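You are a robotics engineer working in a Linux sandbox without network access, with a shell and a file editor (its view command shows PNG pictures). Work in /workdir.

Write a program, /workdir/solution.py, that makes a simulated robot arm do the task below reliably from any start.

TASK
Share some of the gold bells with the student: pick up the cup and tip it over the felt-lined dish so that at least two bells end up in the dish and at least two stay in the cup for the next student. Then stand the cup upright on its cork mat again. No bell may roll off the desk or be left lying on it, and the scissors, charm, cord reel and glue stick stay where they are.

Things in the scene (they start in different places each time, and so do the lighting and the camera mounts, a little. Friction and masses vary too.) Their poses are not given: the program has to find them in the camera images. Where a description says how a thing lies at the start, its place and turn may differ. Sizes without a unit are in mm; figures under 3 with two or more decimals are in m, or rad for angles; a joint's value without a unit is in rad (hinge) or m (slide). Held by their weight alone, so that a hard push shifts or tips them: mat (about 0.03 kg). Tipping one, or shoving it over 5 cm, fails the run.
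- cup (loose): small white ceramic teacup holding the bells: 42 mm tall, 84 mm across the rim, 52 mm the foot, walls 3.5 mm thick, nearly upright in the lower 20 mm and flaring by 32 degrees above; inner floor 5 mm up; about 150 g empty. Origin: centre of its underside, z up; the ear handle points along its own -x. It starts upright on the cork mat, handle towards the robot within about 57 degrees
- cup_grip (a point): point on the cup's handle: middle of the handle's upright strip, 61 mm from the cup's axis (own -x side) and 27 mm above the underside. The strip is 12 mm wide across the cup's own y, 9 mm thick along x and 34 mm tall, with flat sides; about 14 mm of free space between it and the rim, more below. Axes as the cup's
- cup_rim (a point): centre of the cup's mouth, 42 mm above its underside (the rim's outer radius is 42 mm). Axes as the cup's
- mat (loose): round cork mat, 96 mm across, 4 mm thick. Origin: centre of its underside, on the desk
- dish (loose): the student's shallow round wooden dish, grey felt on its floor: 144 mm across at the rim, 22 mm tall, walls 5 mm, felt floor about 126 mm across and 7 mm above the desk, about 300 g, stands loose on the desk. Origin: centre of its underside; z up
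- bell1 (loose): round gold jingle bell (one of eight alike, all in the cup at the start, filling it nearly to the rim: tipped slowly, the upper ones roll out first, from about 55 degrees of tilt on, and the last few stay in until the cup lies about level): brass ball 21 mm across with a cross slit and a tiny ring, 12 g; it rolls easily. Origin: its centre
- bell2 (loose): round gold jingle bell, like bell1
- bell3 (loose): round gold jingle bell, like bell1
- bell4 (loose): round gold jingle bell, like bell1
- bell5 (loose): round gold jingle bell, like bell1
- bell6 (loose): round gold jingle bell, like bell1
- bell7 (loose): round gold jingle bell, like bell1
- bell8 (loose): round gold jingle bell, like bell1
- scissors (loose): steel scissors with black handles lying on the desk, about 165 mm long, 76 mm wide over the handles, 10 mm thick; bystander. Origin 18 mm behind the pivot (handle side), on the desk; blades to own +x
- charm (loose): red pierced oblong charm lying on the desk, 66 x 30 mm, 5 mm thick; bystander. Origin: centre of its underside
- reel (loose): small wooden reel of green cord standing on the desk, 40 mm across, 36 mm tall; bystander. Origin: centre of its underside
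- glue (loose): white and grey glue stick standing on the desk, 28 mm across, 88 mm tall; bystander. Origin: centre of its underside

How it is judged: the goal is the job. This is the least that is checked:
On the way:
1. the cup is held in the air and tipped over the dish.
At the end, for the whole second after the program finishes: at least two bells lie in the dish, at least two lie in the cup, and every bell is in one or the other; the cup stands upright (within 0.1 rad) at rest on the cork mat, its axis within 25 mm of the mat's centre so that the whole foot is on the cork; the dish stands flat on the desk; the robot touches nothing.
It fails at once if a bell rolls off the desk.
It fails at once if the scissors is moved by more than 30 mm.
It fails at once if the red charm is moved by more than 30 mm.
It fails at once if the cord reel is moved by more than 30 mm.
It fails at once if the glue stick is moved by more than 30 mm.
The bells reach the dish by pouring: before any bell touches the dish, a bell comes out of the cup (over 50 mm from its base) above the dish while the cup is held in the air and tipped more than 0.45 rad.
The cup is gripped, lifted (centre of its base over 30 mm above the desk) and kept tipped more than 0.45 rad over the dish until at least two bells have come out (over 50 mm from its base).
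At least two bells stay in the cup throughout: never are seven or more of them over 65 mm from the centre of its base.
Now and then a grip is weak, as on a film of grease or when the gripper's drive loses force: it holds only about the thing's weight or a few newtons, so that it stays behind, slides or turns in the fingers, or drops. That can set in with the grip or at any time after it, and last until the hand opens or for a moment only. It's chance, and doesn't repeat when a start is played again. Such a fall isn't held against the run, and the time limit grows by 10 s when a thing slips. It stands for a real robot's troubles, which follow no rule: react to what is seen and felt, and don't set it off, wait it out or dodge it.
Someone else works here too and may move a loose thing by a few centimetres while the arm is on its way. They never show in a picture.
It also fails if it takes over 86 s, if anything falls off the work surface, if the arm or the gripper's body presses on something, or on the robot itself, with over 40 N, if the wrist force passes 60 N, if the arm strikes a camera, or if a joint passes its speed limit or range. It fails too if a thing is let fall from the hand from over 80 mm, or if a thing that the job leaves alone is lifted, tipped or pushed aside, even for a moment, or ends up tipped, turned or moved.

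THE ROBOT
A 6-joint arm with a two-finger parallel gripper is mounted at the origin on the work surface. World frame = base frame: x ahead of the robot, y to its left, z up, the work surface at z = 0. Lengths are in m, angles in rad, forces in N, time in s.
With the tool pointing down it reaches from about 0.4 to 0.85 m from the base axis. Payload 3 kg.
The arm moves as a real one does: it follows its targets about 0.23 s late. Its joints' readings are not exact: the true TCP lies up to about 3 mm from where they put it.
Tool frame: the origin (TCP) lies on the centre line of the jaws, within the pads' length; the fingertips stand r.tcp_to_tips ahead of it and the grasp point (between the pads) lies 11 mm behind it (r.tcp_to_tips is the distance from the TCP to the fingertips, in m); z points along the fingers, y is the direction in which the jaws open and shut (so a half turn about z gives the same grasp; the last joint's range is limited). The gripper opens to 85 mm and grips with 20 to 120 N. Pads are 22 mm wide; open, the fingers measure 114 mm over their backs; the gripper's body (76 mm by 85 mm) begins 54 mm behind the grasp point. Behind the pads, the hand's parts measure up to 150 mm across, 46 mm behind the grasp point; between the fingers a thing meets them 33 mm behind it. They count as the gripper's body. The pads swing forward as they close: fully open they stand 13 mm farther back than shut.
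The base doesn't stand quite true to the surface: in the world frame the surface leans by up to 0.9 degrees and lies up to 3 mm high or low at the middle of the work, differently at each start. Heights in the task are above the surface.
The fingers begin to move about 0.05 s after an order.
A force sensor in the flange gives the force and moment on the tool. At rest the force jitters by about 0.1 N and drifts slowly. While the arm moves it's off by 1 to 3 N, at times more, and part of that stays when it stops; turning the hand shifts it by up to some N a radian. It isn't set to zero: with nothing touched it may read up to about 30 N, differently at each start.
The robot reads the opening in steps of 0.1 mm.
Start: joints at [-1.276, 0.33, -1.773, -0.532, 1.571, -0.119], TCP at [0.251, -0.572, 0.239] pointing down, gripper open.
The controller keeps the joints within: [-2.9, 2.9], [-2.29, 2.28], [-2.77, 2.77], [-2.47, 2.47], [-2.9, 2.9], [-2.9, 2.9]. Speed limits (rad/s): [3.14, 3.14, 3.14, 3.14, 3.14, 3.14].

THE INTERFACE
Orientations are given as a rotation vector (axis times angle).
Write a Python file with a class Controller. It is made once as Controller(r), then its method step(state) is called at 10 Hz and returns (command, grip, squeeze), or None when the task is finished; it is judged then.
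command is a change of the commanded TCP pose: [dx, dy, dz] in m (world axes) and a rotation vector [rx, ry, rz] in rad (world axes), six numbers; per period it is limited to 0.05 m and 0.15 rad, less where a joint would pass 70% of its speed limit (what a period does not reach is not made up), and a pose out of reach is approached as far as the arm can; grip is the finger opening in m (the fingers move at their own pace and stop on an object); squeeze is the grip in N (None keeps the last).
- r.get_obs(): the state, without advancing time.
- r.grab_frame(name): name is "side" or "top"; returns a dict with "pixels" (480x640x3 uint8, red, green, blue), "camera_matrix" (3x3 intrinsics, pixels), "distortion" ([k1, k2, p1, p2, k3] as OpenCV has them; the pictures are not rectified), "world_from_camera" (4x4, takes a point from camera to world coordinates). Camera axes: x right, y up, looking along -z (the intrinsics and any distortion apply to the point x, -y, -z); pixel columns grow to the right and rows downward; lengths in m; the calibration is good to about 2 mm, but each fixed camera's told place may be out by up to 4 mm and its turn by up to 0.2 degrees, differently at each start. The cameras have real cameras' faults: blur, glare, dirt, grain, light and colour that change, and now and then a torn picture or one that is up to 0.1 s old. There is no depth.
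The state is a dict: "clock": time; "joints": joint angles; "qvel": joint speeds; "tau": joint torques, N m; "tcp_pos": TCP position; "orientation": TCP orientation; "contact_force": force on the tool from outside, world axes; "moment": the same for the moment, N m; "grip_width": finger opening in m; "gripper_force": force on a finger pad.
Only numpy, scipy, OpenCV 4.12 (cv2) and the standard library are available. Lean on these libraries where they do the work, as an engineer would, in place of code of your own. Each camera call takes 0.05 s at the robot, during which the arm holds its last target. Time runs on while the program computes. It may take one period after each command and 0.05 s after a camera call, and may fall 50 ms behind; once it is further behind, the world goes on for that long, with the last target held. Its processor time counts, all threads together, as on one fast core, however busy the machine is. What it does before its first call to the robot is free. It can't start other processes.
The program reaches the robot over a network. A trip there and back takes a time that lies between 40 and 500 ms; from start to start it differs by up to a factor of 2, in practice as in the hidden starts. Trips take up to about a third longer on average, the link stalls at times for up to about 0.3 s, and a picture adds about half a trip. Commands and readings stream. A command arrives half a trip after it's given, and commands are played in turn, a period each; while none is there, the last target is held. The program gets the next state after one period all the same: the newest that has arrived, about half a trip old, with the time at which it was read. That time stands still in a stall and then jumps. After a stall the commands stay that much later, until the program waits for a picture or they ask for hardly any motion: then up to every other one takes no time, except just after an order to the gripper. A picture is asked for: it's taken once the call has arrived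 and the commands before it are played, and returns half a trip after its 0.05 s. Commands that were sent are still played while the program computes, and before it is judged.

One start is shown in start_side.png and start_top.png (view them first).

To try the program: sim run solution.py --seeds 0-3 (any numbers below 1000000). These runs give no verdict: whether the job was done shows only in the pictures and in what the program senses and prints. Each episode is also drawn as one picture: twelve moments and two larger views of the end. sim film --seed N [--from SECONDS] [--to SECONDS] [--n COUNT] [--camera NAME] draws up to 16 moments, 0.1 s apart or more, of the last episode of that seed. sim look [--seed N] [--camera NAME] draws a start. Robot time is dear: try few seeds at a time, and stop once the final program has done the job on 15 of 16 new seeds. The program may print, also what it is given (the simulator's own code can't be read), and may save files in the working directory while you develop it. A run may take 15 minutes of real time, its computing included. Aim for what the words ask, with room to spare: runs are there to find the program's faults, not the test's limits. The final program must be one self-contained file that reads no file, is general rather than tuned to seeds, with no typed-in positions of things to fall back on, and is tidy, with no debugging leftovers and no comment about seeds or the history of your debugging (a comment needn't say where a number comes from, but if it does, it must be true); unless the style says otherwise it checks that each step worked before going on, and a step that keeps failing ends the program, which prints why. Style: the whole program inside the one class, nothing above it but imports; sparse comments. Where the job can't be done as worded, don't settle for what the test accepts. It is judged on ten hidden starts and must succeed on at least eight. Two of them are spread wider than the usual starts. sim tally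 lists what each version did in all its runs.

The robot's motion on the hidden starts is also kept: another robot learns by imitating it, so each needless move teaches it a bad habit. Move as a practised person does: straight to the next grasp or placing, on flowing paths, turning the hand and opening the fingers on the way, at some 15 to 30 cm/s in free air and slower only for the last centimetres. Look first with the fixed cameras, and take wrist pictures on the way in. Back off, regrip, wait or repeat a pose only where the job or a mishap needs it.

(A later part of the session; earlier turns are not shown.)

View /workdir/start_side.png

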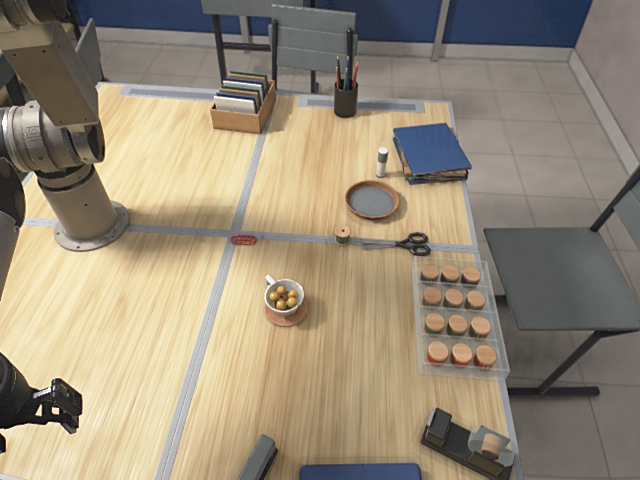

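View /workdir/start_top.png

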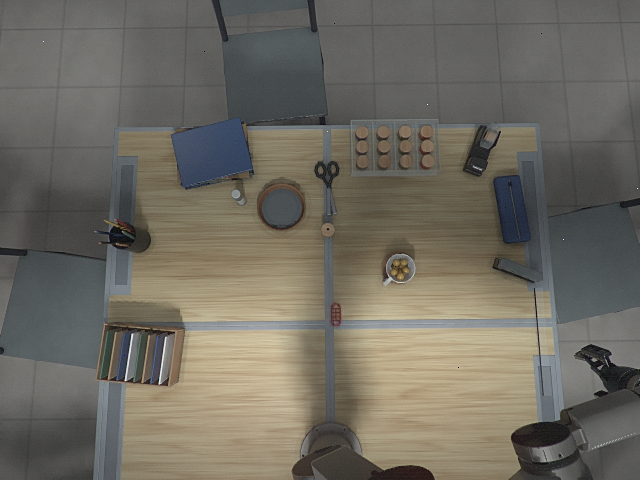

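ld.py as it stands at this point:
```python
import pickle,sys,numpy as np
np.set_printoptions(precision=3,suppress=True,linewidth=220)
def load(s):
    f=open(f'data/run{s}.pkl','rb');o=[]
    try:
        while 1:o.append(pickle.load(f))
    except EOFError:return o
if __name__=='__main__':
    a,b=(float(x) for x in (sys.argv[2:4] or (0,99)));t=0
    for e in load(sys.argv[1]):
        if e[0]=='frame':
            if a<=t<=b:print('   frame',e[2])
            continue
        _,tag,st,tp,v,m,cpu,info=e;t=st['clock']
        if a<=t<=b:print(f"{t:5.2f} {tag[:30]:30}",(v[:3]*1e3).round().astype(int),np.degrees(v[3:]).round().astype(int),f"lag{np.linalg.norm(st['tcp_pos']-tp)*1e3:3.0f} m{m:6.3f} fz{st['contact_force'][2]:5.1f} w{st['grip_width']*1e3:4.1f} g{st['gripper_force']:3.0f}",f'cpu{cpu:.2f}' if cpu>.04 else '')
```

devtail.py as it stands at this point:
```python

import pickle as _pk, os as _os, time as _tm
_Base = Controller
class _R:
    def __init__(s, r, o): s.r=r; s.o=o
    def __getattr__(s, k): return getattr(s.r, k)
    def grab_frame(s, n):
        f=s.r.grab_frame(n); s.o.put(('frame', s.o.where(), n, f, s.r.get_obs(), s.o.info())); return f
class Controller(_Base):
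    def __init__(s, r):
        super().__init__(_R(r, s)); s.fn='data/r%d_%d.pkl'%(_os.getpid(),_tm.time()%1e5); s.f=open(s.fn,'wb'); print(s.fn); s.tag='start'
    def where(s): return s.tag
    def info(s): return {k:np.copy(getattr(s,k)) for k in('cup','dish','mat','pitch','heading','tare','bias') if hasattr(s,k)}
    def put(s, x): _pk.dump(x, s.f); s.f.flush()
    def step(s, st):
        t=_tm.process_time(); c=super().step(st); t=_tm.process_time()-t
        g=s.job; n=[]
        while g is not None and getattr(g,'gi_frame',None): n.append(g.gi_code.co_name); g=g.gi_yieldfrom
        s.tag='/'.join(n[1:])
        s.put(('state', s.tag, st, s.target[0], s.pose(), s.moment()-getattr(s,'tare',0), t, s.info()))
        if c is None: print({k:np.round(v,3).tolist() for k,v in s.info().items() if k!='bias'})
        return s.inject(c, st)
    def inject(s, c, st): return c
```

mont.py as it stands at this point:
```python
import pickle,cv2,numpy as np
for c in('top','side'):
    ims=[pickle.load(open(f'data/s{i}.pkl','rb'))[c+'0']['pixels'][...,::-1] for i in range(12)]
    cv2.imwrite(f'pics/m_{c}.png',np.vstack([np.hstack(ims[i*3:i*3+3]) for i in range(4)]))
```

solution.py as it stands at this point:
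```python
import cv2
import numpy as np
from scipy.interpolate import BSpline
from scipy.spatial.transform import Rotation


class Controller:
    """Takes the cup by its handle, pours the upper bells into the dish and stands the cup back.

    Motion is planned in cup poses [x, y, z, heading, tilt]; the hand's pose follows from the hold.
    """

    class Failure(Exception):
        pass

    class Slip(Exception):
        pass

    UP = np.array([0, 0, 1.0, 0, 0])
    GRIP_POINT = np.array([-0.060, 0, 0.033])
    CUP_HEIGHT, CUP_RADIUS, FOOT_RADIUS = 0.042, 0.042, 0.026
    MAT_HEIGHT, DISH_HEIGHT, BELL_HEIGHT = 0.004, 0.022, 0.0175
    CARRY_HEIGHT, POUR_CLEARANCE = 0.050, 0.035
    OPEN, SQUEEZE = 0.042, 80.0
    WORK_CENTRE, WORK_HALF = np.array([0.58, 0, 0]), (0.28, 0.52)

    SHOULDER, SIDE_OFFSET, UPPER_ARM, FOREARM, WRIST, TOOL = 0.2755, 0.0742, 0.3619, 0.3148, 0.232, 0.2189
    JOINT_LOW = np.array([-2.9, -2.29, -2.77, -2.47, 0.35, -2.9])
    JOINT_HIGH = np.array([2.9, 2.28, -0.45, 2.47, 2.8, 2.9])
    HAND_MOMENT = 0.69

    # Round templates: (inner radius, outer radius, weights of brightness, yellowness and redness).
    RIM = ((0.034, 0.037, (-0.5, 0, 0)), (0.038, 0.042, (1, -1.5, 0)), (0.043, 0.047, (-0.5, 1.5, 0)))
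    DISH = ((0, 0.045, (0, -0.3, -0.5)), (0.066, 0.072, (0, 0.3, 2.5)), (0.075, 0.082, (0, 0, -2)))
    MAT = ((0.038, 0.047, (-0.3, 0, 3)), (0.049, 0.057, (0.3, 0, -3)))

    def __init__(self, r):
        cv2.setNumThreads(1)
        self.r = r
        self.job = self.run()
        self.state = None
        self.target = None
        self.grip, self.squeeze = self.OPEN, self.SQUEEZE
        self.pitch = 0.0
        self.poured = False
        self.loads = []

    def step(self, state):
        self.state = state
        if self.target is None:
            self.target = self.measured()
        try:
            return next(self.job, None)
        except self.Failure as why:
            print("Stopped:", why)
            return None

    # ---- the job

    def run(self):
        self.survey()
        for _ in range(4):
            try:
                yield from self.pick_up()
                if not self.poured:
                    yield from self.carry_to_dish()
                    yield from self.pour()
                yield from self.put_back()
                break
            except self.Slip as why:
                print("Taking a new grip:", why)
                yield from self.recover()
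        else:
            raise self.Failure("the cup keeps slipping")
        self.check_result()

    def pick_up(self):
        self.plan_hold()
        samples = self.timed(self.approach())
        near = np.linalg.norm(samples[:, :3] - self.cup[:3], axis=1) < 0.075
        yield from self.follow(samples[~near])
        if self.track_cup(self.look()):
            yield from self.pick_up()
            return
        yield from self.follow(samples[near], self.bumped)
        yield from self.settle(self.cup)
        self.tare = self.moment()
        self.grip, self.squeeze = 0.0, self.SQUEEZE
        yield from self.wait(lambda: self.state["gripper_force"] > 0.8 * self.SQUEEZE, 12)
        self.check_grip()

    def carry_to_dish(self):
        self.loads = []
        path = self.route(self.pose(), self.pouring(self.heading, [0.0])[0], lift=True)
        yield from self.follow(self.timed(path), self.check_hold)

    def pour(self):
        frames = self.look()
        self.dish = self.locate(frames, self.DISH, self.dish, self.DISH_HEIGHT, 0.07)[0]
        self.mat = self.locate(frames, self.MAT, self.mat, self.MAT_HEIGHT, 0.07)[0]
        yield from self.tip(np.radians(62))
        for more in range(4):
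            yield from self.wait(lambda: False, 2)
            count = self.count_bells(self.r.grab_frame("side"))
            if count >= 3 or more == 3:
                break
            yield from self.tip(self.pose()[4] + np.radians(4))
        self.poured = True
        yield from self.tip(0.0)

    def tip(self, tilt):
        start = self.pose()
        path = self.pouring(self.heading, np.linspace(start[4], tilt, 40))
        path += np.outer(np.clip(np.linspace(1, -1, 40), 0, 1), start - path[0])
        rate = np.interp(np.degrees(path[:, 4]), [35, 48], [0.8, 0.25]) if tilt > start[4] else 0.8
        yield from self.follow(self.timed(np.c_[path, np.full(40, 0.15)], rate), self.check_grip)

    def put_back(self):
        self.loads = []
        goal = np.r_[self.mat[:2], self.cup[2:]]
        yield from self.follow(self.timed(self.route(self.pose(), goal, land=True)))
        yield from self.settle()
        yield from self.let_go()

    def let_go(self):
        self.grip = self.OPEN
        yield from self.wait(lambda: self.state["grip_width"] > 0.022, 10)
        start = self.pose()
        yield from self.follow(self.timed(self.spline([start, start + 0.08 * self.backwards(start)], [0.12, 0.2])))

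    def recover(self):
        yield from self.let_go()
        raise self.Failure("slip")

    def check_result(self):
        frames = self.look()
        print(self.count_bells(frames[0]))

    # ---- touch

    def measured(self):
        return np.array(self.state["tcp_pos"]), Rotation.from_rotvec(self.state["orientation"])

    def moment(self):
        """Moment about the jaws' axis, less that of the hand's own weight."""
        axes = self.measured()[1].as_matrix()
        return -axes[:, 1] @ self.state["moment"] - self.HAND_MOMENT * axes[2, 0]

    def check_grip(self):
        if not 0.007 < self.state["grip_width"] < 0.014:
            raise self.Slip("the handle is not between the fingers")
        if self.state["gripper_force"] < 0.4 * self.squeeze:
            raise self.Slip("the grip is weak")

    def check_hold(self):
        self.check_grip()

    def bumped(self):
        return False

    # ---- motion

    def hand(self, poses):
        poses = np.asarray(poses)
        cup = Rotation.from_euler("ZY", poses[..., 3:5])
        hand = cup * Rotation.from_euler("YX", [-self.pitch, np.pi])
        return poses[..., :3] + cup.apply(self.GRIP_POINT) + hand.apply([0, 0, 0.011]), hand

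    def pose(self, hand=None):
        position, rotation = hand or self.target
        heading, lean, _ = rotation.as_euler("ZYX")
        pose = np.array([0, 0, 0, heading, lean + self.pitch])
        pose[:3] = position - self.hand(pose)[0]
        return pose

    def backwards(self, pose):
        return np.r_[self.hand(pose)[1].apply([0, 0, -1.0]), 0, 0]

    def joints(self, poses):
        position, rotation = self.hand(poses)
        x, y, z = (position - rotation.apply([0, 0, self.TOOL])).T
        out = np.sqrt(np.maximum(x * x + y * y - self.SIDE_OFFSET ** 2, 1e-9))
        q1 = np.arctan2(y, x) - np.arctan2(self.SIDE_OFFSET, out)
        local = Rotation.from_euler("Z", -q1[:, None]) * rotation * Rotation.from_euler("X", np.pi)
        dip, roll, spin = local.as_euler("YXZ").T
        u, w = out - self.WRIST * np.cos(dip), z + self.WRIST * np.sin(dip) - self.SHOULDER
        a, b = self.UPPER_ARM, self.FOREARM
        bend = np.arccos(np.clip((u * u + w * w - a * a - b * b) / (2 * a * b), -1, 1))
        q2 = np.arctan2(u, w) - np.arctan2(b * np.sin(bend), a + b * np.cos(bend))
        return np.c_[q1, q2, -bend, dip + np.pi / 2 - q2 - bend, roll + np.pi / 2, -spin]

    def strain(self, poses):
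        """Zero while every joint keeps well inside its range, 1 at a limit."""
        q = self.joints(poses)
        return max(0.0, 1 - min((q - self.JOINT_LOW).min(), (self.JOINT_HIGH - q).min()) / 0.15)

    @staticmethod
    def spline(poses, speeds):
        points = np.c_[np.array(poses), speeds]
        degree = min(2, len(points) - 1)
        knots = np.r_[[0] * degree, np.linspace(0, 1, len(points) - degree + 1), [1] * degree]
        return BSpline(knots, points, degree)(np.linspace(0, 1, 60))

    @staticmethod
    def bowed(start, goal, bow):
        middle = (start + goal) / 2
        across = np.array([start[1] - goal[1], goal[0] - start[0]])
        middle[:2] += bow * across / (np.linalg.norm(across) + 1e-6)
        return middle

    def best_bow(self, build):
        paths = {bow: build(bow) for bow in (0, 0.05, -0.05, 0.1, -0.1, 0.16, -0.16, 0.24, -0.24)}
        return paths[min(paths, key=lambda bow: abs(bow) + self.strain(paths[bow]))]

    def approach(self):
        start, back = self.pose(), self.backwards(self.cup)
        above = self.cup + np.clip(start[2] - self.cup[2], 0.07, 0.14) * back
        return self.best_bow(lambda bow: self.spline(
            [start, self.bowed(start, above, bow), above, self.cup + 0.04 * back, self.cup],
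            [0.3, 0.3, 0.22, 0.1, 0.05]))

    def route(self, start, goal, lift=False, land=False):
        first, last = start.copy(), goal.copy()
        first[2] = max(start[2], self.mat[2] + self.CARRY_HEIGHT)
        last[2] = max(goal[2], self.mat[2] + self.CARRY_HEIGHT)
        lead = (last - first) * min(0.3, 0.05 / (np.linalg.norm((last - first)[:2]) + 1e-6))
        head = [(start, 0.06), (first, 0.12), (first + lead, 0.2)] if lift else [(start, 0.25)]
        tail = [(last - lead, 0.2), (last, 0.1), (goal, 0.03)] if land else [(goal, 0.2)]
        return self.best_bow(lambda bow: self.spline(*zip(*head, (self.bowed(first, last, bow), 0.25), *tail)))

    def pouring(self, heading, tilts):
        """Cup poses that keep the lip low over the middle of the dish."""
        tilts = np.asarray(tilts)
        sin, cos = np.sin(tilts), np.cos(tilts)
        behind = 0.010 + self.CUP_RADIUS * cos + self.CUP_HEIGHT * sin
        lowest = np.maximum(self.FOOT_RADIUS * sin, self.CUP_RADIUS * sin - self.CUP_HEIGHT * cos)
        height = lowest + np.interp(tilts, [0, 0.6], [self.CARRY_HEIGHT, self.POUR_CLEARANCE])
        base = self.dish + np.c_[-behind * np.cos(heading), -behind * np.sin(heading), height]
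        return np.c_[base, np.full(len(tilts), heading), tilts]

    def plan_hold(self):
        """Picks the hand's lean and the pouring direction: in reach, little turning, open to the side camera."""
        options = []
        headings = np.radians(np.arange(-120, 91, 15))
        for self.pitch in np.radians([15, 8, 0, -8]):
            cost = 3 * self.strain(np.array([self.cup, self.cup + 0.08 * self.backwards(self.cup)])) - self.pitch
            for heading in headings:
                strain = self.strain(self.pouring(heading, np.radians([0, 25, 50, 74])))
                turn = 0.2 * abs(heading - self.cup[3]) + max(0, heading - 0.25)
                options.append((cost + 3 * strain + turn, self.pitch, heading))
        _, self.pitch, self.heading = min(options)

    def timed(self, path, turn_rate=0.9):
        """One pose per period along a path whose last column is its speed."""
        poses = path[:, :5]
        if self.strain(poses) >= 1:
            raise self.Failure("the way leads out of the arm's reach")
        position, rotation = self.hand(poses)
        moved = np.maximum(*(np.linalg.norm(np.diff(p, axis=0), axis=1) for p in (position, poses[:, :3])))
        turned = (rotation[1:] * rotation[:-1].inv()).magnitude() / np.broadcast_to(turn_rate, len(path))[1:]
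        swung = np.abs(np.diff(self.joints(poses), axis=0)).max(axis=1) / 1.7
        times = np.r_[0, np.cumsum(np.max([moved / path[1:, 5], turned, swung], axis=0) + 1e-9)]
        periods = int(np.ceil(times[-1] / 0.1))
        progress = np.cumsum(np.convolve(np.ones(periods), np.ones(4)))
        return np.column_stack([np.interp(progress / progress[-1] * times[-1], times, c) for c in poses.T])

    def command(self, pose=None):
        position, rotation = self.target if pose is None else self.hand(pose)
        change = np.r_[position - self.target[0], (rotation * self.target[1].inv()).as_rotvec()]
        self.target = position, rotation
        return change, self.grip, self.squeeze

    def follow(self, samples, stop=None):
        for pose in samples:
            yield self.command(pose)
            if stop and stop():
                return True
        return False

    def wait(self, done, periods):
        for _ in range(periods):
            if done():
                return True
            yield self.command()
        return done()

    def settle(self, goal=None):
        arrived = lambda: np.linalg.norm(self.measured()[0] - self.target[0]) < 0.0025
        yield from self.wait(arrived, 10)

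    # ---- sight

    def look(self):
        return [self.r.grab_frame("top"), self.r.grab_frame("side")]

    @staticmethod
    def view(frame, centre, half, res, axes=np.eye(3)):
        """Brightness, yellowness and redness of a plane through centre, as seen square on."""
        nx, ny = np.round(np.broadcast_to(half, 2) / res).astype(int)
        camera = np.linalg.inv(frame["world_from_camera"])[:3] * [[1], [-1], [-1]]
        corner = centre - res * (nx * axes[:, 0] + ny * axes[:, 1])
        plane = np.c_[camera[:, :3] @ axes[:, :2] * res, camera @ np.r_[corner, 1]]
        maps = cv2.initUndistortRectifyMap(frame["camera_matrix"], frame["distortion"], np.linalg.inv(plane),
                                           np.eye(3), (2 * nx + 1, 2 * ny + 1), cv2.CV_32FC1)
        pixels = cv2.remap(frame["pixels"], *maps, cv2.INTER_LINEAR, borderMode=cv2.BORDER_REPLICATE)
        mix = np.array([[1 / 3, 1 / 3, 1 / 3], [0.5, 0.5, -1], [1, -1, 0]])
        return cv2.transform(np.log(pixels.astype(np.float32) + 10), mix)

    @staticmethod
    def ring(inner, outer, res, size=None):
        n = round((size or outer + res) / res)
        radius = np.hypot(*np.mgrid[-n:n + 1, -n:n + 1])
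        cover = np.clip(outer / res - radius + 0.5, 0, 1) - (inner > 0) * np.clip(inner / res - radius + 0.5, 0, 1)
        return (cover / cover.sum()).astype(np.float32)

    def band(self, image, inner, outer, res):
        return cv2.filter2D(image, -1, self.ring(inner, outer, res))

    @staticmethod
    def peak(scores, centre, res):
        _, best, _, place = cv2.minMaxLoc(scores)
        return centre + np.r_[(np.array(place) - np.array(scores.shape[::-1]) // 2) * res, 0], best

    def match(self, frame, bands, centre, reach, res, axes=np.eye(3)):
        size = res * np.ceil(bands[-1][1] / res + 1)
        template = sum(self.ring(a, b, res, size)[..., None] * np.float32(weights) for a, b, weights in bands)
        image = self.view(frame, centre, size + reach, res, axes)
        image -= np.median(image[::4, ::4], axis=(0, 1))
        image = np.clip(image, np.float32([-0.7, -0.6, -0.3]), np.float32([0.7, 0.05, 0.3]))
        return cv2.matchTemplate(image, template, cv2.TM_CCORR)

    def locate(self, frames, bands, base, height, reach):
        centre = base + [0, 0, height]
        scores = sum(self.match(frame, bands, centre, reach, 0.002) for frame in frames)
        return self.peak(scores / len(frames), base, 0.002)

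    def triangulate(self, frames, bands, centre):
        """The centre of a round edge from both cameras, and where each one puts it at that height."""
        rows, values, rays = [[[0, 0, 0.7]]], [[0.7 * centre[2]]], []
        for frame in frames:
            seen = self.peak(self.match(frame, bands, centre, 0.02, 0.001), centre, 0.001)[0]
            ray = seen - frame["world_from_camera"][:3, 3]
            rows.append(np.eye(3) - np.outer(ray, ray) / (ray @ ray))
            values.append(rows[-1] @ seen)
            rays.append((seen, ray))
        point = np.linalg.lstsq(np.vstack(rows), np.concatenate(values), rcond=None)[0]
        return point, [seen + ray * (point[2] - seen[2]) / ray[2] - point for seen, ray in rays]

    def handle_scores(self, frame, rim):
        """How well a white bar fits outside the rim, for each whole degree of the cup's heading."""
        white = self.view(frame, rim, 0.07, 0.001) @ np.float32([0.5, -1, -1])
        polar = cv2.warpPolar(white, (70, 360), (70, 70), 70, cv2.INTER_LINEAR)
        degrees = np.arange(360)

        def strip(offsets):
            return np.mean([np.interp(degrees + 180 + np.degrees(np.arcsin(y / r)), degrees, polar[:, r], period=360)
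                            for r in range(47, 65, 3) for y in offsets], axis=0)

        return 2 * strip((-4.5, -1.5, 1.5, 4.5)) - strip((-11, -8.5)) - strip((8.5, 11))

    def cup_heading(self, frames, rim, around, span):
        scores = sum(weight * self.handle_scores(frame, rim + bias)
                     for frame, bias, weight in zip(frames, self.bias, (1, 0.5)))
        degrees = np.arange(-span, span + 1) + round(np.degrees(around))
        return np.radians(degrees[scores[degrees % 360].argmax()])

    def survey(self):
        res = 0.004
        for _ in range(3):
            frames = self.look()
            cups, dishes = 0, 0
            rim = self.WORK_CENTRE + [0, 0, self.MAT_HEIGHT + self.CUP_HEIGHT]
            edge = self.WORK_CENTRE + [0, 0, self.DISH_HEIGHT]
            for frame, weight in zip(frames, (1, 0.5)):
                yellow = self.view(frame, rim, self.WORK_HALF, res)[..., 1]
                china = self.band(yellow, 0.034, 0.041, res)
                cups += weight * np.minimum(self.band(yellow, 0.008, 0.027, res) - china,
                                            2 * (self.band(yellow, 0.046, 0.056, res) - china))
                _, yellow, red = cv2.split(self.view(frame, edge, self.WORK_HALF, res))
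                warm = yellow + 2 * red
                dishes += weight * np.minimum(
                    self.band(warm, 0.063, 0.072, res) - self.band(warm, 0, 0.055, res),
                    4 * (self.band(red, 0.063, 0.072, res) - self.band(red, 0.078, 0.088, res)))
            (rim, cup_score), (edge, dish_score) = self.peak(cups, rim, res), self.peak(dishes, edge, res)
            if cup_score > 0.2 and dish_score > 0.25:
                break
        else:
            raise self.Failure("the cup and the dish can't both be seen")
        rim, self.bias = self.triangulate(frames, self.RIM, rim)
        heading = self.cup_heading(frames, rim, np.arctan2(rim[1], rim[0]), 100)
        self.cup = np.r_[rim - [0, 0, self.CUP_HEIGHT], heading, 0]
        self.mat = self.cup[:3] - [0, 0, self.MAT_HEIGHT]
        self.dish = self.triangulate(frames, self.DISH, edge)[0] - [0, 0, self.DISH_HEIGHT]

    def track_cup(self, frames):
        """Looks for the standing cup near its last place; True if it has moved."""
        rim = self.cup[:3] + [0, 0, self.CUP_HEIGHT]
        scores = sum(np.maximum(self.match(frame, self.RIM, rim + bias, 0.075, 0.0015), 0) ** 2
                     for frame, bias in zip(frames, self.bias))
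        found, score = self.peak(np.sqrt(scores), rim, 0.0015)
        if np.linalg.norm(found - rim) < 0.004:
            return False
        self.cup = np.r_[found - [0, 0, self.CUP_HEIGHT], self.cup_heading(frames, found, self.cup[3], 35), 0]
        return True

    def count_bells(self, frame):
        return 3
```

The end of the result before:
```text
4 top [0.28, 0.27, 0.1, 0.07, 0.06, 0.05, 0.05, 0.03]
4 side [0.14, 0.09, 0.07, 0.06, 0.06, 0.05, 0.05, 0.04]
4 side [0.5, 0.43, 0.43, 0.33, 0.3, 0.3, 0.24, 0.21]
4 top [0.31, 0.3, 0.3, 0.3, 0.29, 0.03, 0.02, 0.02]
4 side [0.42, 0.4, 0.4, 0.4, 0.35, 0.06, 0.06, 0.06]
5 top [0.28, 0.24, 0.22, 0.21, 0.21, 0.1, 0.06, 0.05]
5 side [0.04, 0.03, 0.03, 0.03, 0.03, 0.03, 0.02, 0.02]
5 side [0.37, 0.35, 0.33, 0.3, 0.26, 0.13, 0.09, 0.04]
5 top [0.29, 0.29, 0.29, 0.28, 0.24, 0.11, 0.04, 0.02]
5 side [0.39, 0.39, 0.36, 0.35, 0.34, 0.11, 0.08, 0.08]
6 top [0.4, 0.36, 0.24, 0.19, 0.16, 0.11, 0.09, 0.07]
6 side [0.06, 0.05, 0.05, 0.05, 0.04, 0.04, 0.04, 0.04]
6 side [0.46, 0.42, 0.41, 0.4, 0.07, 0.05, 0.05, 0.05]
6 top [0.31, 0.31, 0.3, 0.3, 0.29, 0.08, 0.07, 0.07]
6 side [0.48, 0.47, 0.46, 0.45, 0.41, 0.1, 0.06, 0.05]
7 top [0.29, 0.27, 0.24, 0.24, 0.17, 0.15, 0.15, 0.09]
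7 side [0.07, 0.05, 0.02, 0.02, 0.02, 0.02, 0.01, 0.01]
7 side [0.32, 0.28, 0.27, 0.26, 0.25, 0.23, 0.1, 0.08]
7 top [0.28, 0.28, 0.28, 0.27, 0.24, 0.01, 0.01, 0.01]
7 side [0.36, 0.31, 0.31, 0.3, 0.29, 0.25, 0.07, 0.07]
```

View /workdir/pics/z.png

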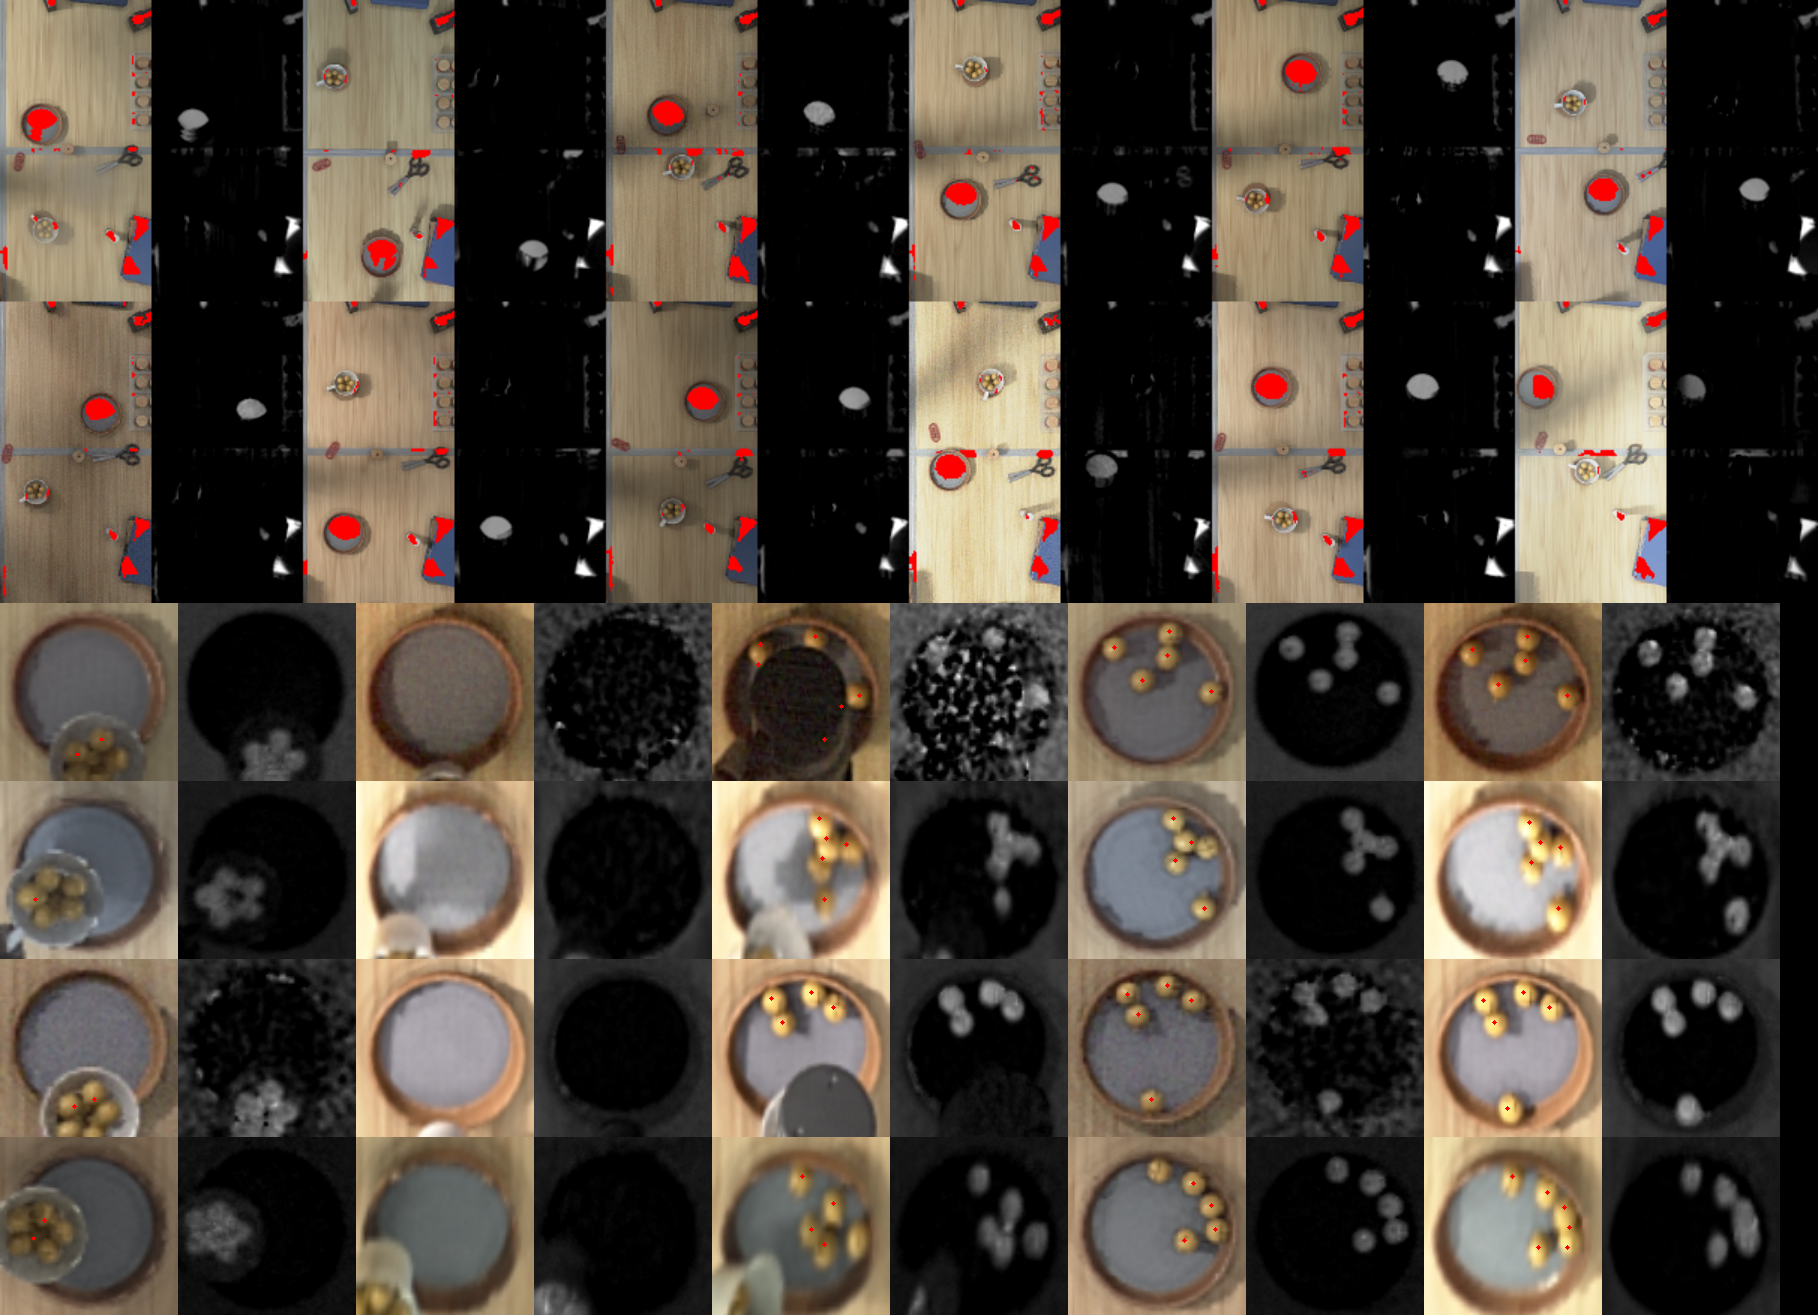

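```bash
cd /workdir; cat > ed1.py <<'E'
s=open('solution.py').read()
a=s.index('    # ---- the job');b=s.index('    # ---- motion')
s=s[:a]+'''    # ---- the job

    def run(self):
        self.survey()
        for _ in range(5):
            try:
                yield from self.pick_up()
                if not self.poured:
                    yield from self.carry_to_dish()
                    yield from self.pour()
                yield from self.put_back()
            except self.Slip as why:
                print("Grip lost:", why)
                yield from self.recover()
            frames = yield from self.find_cup()
            if self.poured and np.linalg.norm((self.cup[:3] - self.mat)[:2]) < 0.016:
                break
        else:
            raise self.Failure("the cup keeps slipping")
        self.check_result(frames)

    def pick_up(self):
        for _ in range(4):
            self.plan_hold()
            samples = self.timed(self.approach())
            near = np.linalg.norm(samples[:, :3] - self.cup[:3], axis=1) < 0.07
            yield from self.follow(samples[~near])
            if not self.track_cup(self.look(), 0.075)[0]:
                break
        else:
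            raise self.Failure("the cup doesn't keep its place")
        self.stand = self.cup.copy()
        self.rest_force = np.array(self.state["contact_force"])
        yield from self.follow(samples[near], self.check_free)
        yield from self.settle()
        self.check_free()
        for _ in range(3):
            self.last_moment, self.loads = np.array(self.state["moment"]), []
            self.grip, self.squeeze = 0.0, self.SQUEEZE
            if (yield from self.wait(lambda: self.state["gripper_force"] > 0.8 * self.SQUEEZE, 9)):
                break
            if self.state["grip_width"] < 0.007:
                break
            yield from self.open_hand()
        self.check_grip()

    def carry_to_dish(self):
        path = self.route(self.pose(), self.pouring(self.heading, [0.0])[0], lift=True)
        yield from self.carry(self.timed(path))

    def pour(self):
        frames = self.look()
        self.dish = self.locate(frames, self.DISH, self.dish, self.DISH_HEIGHT)
        self.mat = self.locate(frames, self.MAT, self.mat, self.MAT_HEIGHT)
        for tilt, enough in ((63, 3), (67, 3), (71, 2), (75, 2)):
            yield from self.tip(np.radians(tilt))
            yield from self.wait(self.check_grip, 2)
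            rim = self.pose()[:3] + Rotation.from_euler("ZY", self.pose()[3:]).apply([0, 0, self.CUP_HEIGHT])
            if self.count_bells(self.r.grab_frame("side"), rim) >= enough:
                break
        self.poured = True
        yield from self.tip(0.0)
        self.loads = None

    def tip(self, tilt):
        start = self.pose()
        path = self.pouring(self.heading, np.linspace(start[4], tilt, 40))
        path += np.outer(np.clip(np.linspace(1, -1, 40), 0, 1), start - path[0])
        rate = np.interp(np.degrees(path[:, 4]), [35, 48], [0.8, 0.28]) if tilt > start[4] else 0.9
        yield from self.follow(self.timed(np.c_[path, np.full(40, 0.15)], rate), self.check_grip)

    def put_back(self):
        goal = np.r_[self.mat + [0, 0, self.MAT_HEIGHT - 0.001], self.placing_heading(), 0]
        samples = self.timed(self.route(self.pose(), goal, lift=self.loads == [], land=True))
        near = np.linalg.norm(samples[:, :2] - goal[:2], axis=1) < 0.03
        yield from self.carry(samples[~near])
        seen = self.locate([self.r.grab_frame("side")], self.MAT, self.mat, self.MAT_HEIGHT)
        if np.linalg.norm(seen - self.mat) > 0.01:
            self.mat = self.locate(self.look(), self.MAT, self.mat, self.MAT_HEIGHT)
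            goal[:2] = self.mat[:2]
            samples, near = self.timed(self.route(self.pose(), goal, land=True)), slice(None)
        self.stand = goal
        yield from self.carry(samples[near])
        yield from self.settle()
        yield from self.let_go()

    def carry(self, samples):
        for pose in samples:
            yield self.command(pose)
            self.check_grip()
            if self.jolted() and self.swing(self.look()) > 0.15:
                raise self.Slip("the cup has turned in the fingers")

    def open_hand(self):
        self.grip = self.OPEN
        yield from self.wait(lambda: self.state["grip_width"] > 0.022, 10)

    def let_go(self):
        yield from self.open_hand()
        start = self.pose()
        self.cup = self.stand.copy()
        yield from self.follow(self.timed(self.spline([start, start + 0.08 * self.backwards(start)], [0.12, 0.2])))

    def recover(self):
        """Stands a cup that still hangs in the fingers on what is under it, and lets go."""
        now = self.pose(self.measured())
        yield from self.follow(np.linspace(self.pose(), (self.pose() + now) / 2, 3)[1:])
        start = self.pose()
        self.stand = self.footing(start)
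        if self.grip == 0 and 0.007 < self.state["grip_width"] < 0.014:
            self.squeeze = 20.0
            self.rest_force = np.array(self.state["contact_force"])
            over = np.r_[self.stand[:2], min(start[2], self.stand[2] + 0.035), self.stand[3:]]
            samples = self.timed(self.spline([start, over, self.stand], [0.15, 0.1, 0.04]))
            yield from self.follow(samples, lambda: self.pressing() > 14)
            yield from self.settle()
        yield from self.let_go()

    def footing(self, pose):
        """The nearest place where the cup can stand level: on the mat, in the dish, or on the desk."""
        place = np.r_[pose[:2], (self.mat[2] + self.dish[2]) / 2, pose[3], 0]
        ahead = np.array([np.cos(pose[3]), np.sin(pose[3])])
        for centre, height, inside, outside in ((self.mat, self.MAT_HEIGHT, 0.05, 0.078),
                                                (self.dish, self.FELT_HEIGHT, 0.085 * (not self.poured), 0.108)):
            away = pose[:2] - centre[:2]
            distance = np.linalg.norm(away)
            if distance < inside:
                place[:3] = centre + [0, 0, height]
                place[:2] += 0.02 * ahead if centre is self.dish else away * min(1, 0.012 / (distance + 1e-6))
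            elif distance < outside:
                place[:3] = centre + np.r_[away / distance * outside, 0]
        return place

    def find_cup(self):
        for _ in range(3):
            frames = self.look()
            if self.track_cup(frames, 0.11)[1]:
                return frames
            start = self.pose()
            aside = start + [-0.03, 0.1 * np.sign(start[1]) * -1, 0.06, 0, 0]
            yield from self.follow(self.timed(self.spline([start, aside], [0.2, 0.2])))
            yield from self.settle()
        raise self.Failure("the cup can't be seen standing upright")

    def check_result(self, frames):
        count = max(self.count_bells(frame) for frame in frames)
        if count < 2:
            raise self.Failure("fewer than two bells can be seen in the dish")
        print(f"The cup is back on its mat; {count} bells are seen in the dish.")

    # ---- touch

    def measured(self):
        return np.array(self.state["tcp_pos"]), Rotation.from_rotvec(self.state["orientation"])

    def pressing(self):
        return np.linalg.norm(self.state["contact_force"] - self.rest_force)

    def check_free(self):
        if self.pressing() > 9:
            raise self.Slip("the fingers ran into something")

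    def check_grip(self):
        if not 0.007 < self.state["grip_width"] < 0.014:
            raise self.Slip("the handle is not between the fingers")
        if self.state["gripper_force"] < 0.4 * self.SQUEEZE:
            raise self.Slip("the grip is weak")

    def jolted(self):
        """True when the cup's moment at the wrist steps, or fails to appear on lifting. Its zero drifts."""
        pose, moment = self.pose(self.measured()), np.array(self.state["moment"])[:2]
        if np.linalg.norm(pose[:3] - self.stand[:3]) < 0.012:
            return False
        if self.loads is None:
            self.loads = [moment]
        elif not self.loads:
            weight = (1.8 if self.poured else 2.4) * (0.06 + 0.2 * np.sin(self.pitch))
            self.loads = 5 * [self.last_moment[:2] + weight * np.array([-np.sin(pose[3]), np.cos(pose[3])])]
        self.loads = self.loads[-5:] + [moment]
        if len(self.loads) < 6:
            return False
        before = np.median(self.loads[:4], axis=0)
        self.step_size = np.linalg.norm(self.loads[4:] - before, axis=1).min()
        if self.step_size < 0.15:
            return False
        self.loads = None
        return True

'''+s[b:]
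s=s.replace("MAT_HEIGHT, DISH_HEIGHT, BELL_HEIGHT = 0.004, 0.022, 0.0175","MAT_HEIGHT, DISH_HEIGHT, FELT_HEIGHT, BELL_RADIUS = 0.004, 0.022, 0.007, 0.0105")
s=s.replace("    HAND_MOMENT = 0.69\n","").replace("0.042, 80.0","0.036, 80.0").replace("    UP = np.array([0, 0, 1.0, 0, 0])\n","")
s=s.replace('''        paths = {bow: build(bow) for bow in (0, 0.05, -0.05, 0.1, -0.1, 0.16, -0.16, 0.24, -0.24)}
        return paths[min(paths, key=lambda bow: abs(bow) + self.strain(paths[bow]))]
''','''        best, least = None, np.inf
        for bow in (0, 0.05, -0.05, 0.1, -0.1, 0.16, -0.16, 0.24, -0.24):
            if abs(bow) >= least:
                break
            path = build(bow)
            cost = abs(bow) + self.strain(path) + self.crowding(path)
            if cost < least:
                best, least = path, cost
        return best
''')
s=s.replace('''    @staticmethod
    def spline(''','''    def crowding(self, poses):
        """Zero while cup and fingers keep clear of tall things, about 1 where they would touch."""
        low = poses[poses[:, 2] < 0.11]
        if not len(low) or not len(self.tall):
            return 0.0
        cup = Rotation.from_euler("ZY", low[:, 3:5])
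        parts = np.vstack([low[:, :3] + cup.apply([0, 0, self.CUP_HEIGHT]), self.hand(low)[0]])
        return max(0.0, (0.085 - cdist(parts[:, :2], self.tall).min()) / 0.035)

    def blocking(self, pose):
        """How much of the side camera's view of the poured bells the cup and hand take at this pose."""
        position, rotation = self.hand(pose)
        parts = np.vstack([pose[:3], position - np.outer([0, 0.07, 0.14, 0.21, 0.28], rotation.apply([0, 0, 1.0]))])
        angles = pose[3] + np.array([-0.8, 0, 0.8])
        bells = self.dish + np.c_[0.045 * np.cos(angles), 0.045 * np.sin(angles), np.full(3, 0.018)]
        sight = (self.side_camera - self.dish) / np.linalg.norm(self.side_camera - self.dish)
        gaps = np.linalg.norm(np.cross(parts[:, None] - bells, sight), axis=2).min(axis=0)
        return np.clip((0.075 - gaps) / 0.035, 0, 1).mean()

    @staticmethod
    def spline(''')
s=s.replace("from scipy.spatial.transform","from scipy.spatial.distance import cdist\nfrom scipy.spatial.transform")
a=s.index('    def plan_hold');b=s.index('    def timed')
s=s[:a]+'''    def plan_hold(self):
        """Picks the hand's lean and the pouring direction: in reach, little turning, open to the side camera."""
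        options = []
        for self.pitch in np.radians([22, 15, 8, 0, -8]):
            ends = [self.cup, self.cup + 0.08 * self.backwards(self.cup)]
            cost = 3 * self.strain(np.array(ends)) - self.pitch
            if options and cost >= min(options)[0]:
                continue
            if self.poured:
                options.append((cost + 3 * self.strain(np.array([self.placing()])), self.pitch, self.heading))
                continue
            for heading in np.radians(np.arange(-105, 91, 15)):
                poses = self.pouring(heading, np.radians([0, 25, 63, 75]))
                effort = 0.2 * abs(heading - self.cup[3]) + 0.3 * self.blocking(poses[2]) + self.crowding(poses)
                options.append((cost + 3 * self.strain(poses) + effort, self.pitch, heading))
        _, self.pitch, self.heading = min(options)

    def placing(self):
        """The cup's pose on the mat, turned no farther than the arm's reach asks."""
        now = self.heading if self.loads is None else self.cup[3]
        radial = np.arctan2(self.mat[1], self.mat[0])
        headings = [np.clip(now, radial - span, radial + span) for span in (1.0, 0.6, 0.3)] + [self.cup[3]]
        poses = [np.r_[self.mat + [0, 0, self.MAT_HEIGHT - 0.001], heading, 0] for heading in headings]
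        return min(poses, key=lambda pose: self.strain(pose[None]) + self.crowding(pose[None]))

'''+s[b:]
s=s.replace("goal = np.r_[self.mat + [0, 0, self.MAT_HEIGHT - 0.001], self.placing_heading(), 0]","goal = self.placing()")
a=s.index('    def placing');b=s.index('    def timed')
s=s[:a]+'''    def placing(self):
        """The cup in the middle of its mat, with the handle where it was at the start."""
        return np.r_[self.mat + [0, 0, self.MAT_HEIGHT - 0.001], self.first_heading, 0]

'''+s[b:]
s=s.replace('''    def settle(self, goal=None):
        arrived = lambda: np.linalg.norm(self.measured()[0] - self.target[0]) < 0.0025
        yield from self.wait(arrived, 10)
''','''    def settle(self):
        yield from self.wait(lambda: np.linalg.norm(self.measured()[0] - self.target[0]) < 0.004, 10)
''')
s=s.replace('''    def locate(self, frames, bands, base, height, reach):
        centre = base + [0, 0, height]
        scores = sum(self.match(frame, bands, centre, reach, 0.002) for frame in frames)
        return self.peak(scores / len(frames), base, 0.002)
''','''    def locate(self, frames, bands, base, height):
        """The place of a round thing near base; base itself if the thing is hidden."""
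        scores = sum(self.match(frame, bands, base + [0, 0, height], 0.07, 0.002) for frame in frames)
        place, score = self.peak(scores / len(frames), base, 0.002)
        self.note('locate', len(frames), height, (place - base).round(3), round(score, 2))
        return place if score > 0.06 else base

    def note(self, *a):
        pass
''')
s=s.replace('''        self.dish = self.triangulate(frames, self.DISH, edge)[0] - [0, 0, self.DISH_HEIGHT]
''','''        self.dish = self.triangulate(frames, self.DISH, edge)[0] - [0, 0, self.DISH_HEIGHT]
        self.first_heading = heading
        self.side_camera = frames[1]["world_from_camera"][:3, 3]
        self.tall = self.find_tall(frames)

    def find_tall(self, frames):
        """Spots where both cameras see something other than desk at several heights."""
        res, odd = 0.005, []
        scale, shift = np.float32([40, 128, 128]), np.float32([0, 64, 64])
        for frame, weight in zip(frames, (0, 0.5)):
            views = np.array([self.view(frame, self.WORK_CENTRE + [0, 0, z], self.WORK_HALF, res)
                              for z in (0.03, 0.05, 0.07)])
            desk = (cv2.medianBlur(np.uint8(np.clip(views[1] * scale + shift, 0, 255)), 41) - shift) / scale
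            odd.append(np.min(weight * np.abs(views - desk)[..., 0] - (views - desk)[..., 1], axis=0))
        lines = np.maximum(*(cv2.morphologyEx(odd[0], cv2.MORPH_OPEN, np.ones(k)) for k in ((1, 13), (13, 1))))
        tall = cv2.blur(np.minimum(0.5 * (odd[0] - np.maximum(lines, 0)), odd[1]), (2, 2)) > 0.04
        spots = self.WORK_CENTRE[:2] + (np.argwhere(tall.T) - np.array(tall.T.shape) // 2) * res
        return spots[(cdist(spots, [self.cup[:2], self.dish[:2]]) > 0.08).all(axis=1)]
''')
a=s.index('    def track_cup')
s=s[:a]+'''    def track_cup(self, frames, reach):
        """Looks for the standing cup near its last place: (has it moved, was it seen)."""
        rim = self.cup[:3] + [0, 0, self.CUP_HEIGHT]
        scores = sum(np.maximum(self.match(frame, self.RIM, rim + bias, reach, 0.0015), 0) ** 2
                     for frame, bias in zip(frames, self.bias))
        found, score = self.peak(np.sqrt(scores), rim, 0.0015)
        self.note('track', (found - rim).round(3), round(score, 2))
        if score < 0.25:
            return False, False
        heading = self.cup_heading(frames, found, self.cup[3], 45)
        if np.linalg.norm(found - rim) < 0.004 and abs(heading - self.cup[3]) < 0.12:
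            return False, True
        self.cup = np.r_[found - [0, 0, self.CUP_HEIGHT], heading, 0]
        return True, True

    def swing(self, frames):
        """The angle by which the held cup hangs down from the fingers."""
        self.state = self.r.get_obs()
        pose = self.pose(self.measured())
        pivot = pose[:3] + Rotation.from_euler("ZY", pose[3:]).apply(self.GRIP_POINT)
        angles, scores = np.radians([0, 7, 14, 21, 28, 35, 45]), []
        for angle in angles:
            cup = Rotation.from_euler("ZY", pose[3:] + [0, angle])
            rim = pivot + cup.apply([0, 0, self.CUP_HEIGHT] - self.GRIP_POINT)
            scores.append(sum(self.match(frame, self.RIM, rim + bias, 0.004, 0.002, cup.as_matrix()).max()
                              for frame, bias in zip(frames, self.bias)))
        self.note('swing', np.round(scores, 2))
        return angles[np.argmax(scores)]

    def count_bells(self, frame, rim=None):
        """Bells in the dish, leaving out what is seen of the held cup with its mouth at rim."""
        res, centre = 0.002, self.dish + [0, 0, self.FELT_HEIGHT + self.BELL_RADIUS]
        bright, yellow, red = cv2.split(self.view(frame, centre, 0.07, res))
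        offsets = np.dstack([*np.meshgrid(*2 * [np.arange(-35, 36) * res]), np.zeros((71, 71))])
        radius = np.linalg.norm(offsets, axis=2)
        gold = yellow - 1.5 * red
        gold = np.minimum(gold - np.percentile(gold[radius < 0.05], 35), 0.6)
        gold *= bright > np.percentile(bright[radius < 0.06], 80) - 0.7
        scores = self.band(gold, 0, 0.008, res) * (radius < 0.06)
        sight = frame["world_from_camera"][:3, 3] - centre
        sight /= np.linalg.norm(sight)

        def hide(offset, size):
            scores[np.linalg.norm(np.cross(offsets - offset, sight), axis=2) < size] = 0

        if rim is not None:
            hide(rim - centre, 0.036)
        count = 0
        while scores.max() > 0.18:
            hide(offsets.reshape(-1, 3)[scores.argmax()], 0.016)
            count += 1
        self.note('count', count)
        return count
'''
open('solution.py','w').write(s)
s=open('devtail.py').read()
s=s.replace("s.moment()-getattr(s,'tare',0)","s.__dict__.pop('step_size',0)").replace("    def where","    def note(s,*a): print(' ',round(s.state['clock'],1),*a)\n    def where").replace("'tare','bias'","'bias','tall'").replace("if k!='bias'","if k not in('bias','tall')")
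open('devtail.py','w').write(s)
E
python3 ed1.py
cat > off.py <<'E'
# offline: survey + planning on saved starts and random layouts
from ld import *
import time,cv2
from solution import Controller as C
from scipy.spatial.transform import Rotation as Rot
class R:
    def __init__(s,d):s.d=d
    def grab_frame(s,n):return s.d[n+'0']
def plan(c):
    c.target=(np.array([.251,-.572,.239]),Rot.from_rotvec([-2.6298,1.7172,0]))
    c.plan_hold();a=c.approach();p=c.pouring(c.heading,np.linspace(0,1.3,20));r=c.route(c.cup,p[0],lift=True);b=c.route(p[0],c.placing(),land=True)
    return np.array([c.strain(x) for x in(a,r,p,b)]),np.array([c.crowding(x) for x in(a,r,p,b)]),c.blocking(p[16]),[len(c.timed(x)) for x in (a,r,b) if c.strain(x)<1]
if __name__=='__main__':
  for i in range(12):
    c=C(R(pickle.load(open(f'data/s{i}.pkl','rb'))));t=time.process_time();c.survey();t1=time.process_time();o=plan(c)
    T=c.tall[(c.tall[:,0]<.77)&(abs(c.tall[:,1])<.42)&(c.tall[:,0]>.36)]
    print(i,c.cup,c.dish,np.degrees([c.pitch,c.heading]).round(),*o,f'{t1-t:.2f} {time.process_time()-t1:.2f}',np.unique((T/.04).round(),axis=0).astype(int).tolist())
  rg=np.random.default_rng(0);bad=0
  for k in range(200):
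    sg=rg.choice([-1,1]);x=np.array([rg.uniform(.41,.68),sg*rg.uniform(.03,.33),.004]);d=np.array([rg.uniform(.40,.72),-sg*rg.uniform(.05,.38),0])
    if np.linalg.norm(x-d)<.16:continue
    c.cup=np.r_[x,np.arctan2(x[1],x[0])+rg.uniform(-1.1,1.1),0];c.first_heading=c.cup[3];c.mat=x*[1,1,0];c.dish=d;c.tall=np.zeros((0,2))
    o=plan(c)
    if o[0].max()>.6:print(c.cup,d,np.degrees([c.pitch,c.heading]).round(),o[0])
E
python3 off.py
```

```text
0 [0.495 0.264 0.006 0.838 0.   ] [ 0.486 -0.091 -0.002] [22. 60.] [0.43 0.   0.   0.  ] [0. 0. 0. 0.] 0.30172323760457487 [49, 27, 30] 0.08 0.03 [[18, 7], [18, 8], [19, 9], [19, 10]]
1 [ 0.453 -0.248 -0.    -0.401  0.   ] [ 0.614  0.356 -0.007] [  8. -45.] [0. 0. 0. 0.] [0. 0. 0. 0.] 0.0 [31, 39, 41] 0.07 0.03 [[17, 3], [18, 1], [18, 7], [19, 7], [19, 9], [19, 10]]
2 [ 0.599  0.055  0.004 -0.349  0.   ] [ 0.555 -0.121 -0.001] [ 22. -45.] [0. 0. 0. 0.] [0. 0. 0. 0.] 0.0 [42, 16, 19] 0.08 0.02 [[9, 0], [18, 2], [18, 6], [18, 7], [19, 2], [19, 6], [19, 7], [19, 9], [19, 10]]
3 [ 0.567 -0.272  0.003  0.157  0.   ] [ 0.523  0.163 -0.004] [ 22. -15.] [0. 0. 0. 0.] [0. 0. 0. 0.] 0.0 [31, 31, 34] 0.08 0.02 [[9, 0], [16, 3], [17, 6], [18, 2], [18, 6], [18, 7], [19, 1], [19, 2], [19, 3], [19, 9], [19, 10]]
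4 [0.495 0.168 0.005 0.175 0.   ] [ 0.652 -0.262 -0.002] [ 8. 45.] [0.039 0.    0.    0.   ] [0. 0. 0. 0.] 0.5331939372505513 [45, 32, 34] 0.08 0.04 [[17, 7], [18, 7], [18, 8], [19, 9], [19, 10]]
5 [ 0.543 -0.16   0.003 -0.157  0.   ] [ 0.648  0.148 -0.001] [ 22. -15.] [0.258 0.    0.    0.   ] [0. 0. 0. 0.] 0.0 [35, 24, 26] 0.07 0.02 [[17, 8], [18, 8], [19, 9], [19, 10]]
6 [ 0.47   0.132  0.006 -0.559  0.   ] [ 0.688 -0.129 -0.002] [  8. -90.] [0. 0. 0. 0.] [0. 0. 0. 0.] 0.32942574286609627 [44, 23, 26] 0.07 0.04 [[18, 6], [18, 7], [19, 9], [19, 10]]
7 [ 0.491 -0.23   0.005 -0.297  0.   ] [ 0.486  0.275 -0.   ] [  8. -15.] [0.    0.032 0.    0.032] [0. 0. 0. 0.] 0.0 [32, 32, 35] 0.07 0.03 [[18, 7], [18, 8], [19, 9], [19, 10]]
8 [ 0.568  0.195  0.002 -0.89   0.   ] [ 0.677 -0.174 -0.004] [ 22. -60.] [0. 0. 0. 0.] [0. 0. 0. 0.] 0.0 [47, 24, 26] 0.07 0.01 [[17, 6], [17, 7], [18, 6], [18, 7], [19, 9], [19, 10]]
9 [ 0.617 -0.236  0.005 -1.222  0.   ] [ 0.48   0.06  -0.001] [ 22. -75.] [0. 0. 0. 0.] [0. 0. 0. 0.] 0.0 [35, 26, 28] 0.07 0.02 [[18, 5], [18, 6], [19, 5], [19, 6], [19, 9], [19, 10]]
10 [0.587 0.227 0.008 0.175 0.   ] [ 0.546 -0.218  0.001] [22. 15.] [0.025 0.    0.    0.   ] [0. 0. 0. 0.] 0.014955038593307874 [48, 30, 32] 0.07 0.02 [[16, 2], [17, 2], [18, 7], [18, 8], [19, 7], [19, 8], [19, 9], [19, 10]]
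11 [0.591 0.063 0.003 0.332 0.   ] [ 0.422 -0.218 -0.002] [22. 45.] [0. 0. 0. 0.] [0. 0. 0. 0.] 0.2025626498050295 [42, 27, 29] 0.06 0.02 [[17, 5], [17, 6], [18, 5], [18, 6], [19, 9], [19, 10]]
[0.464 0.313 0.004 0.877 0.   ] [ 0.517 -0.085  0.   ] [22. 45.] [0.713 0.    0.    0.   ]
[0.465 0.311 0.004 0.201 0.   ] [ 0.43  -0.052  0.   ] [ 22. -90.] [0.725 0.    0.    0.   ]
[0.423 0.089 0.004 0.443 0.   ] [ 0.604 -0.31   0.   ] [ 0. 45.] [0.966 0.954 0.086 0.954]
```

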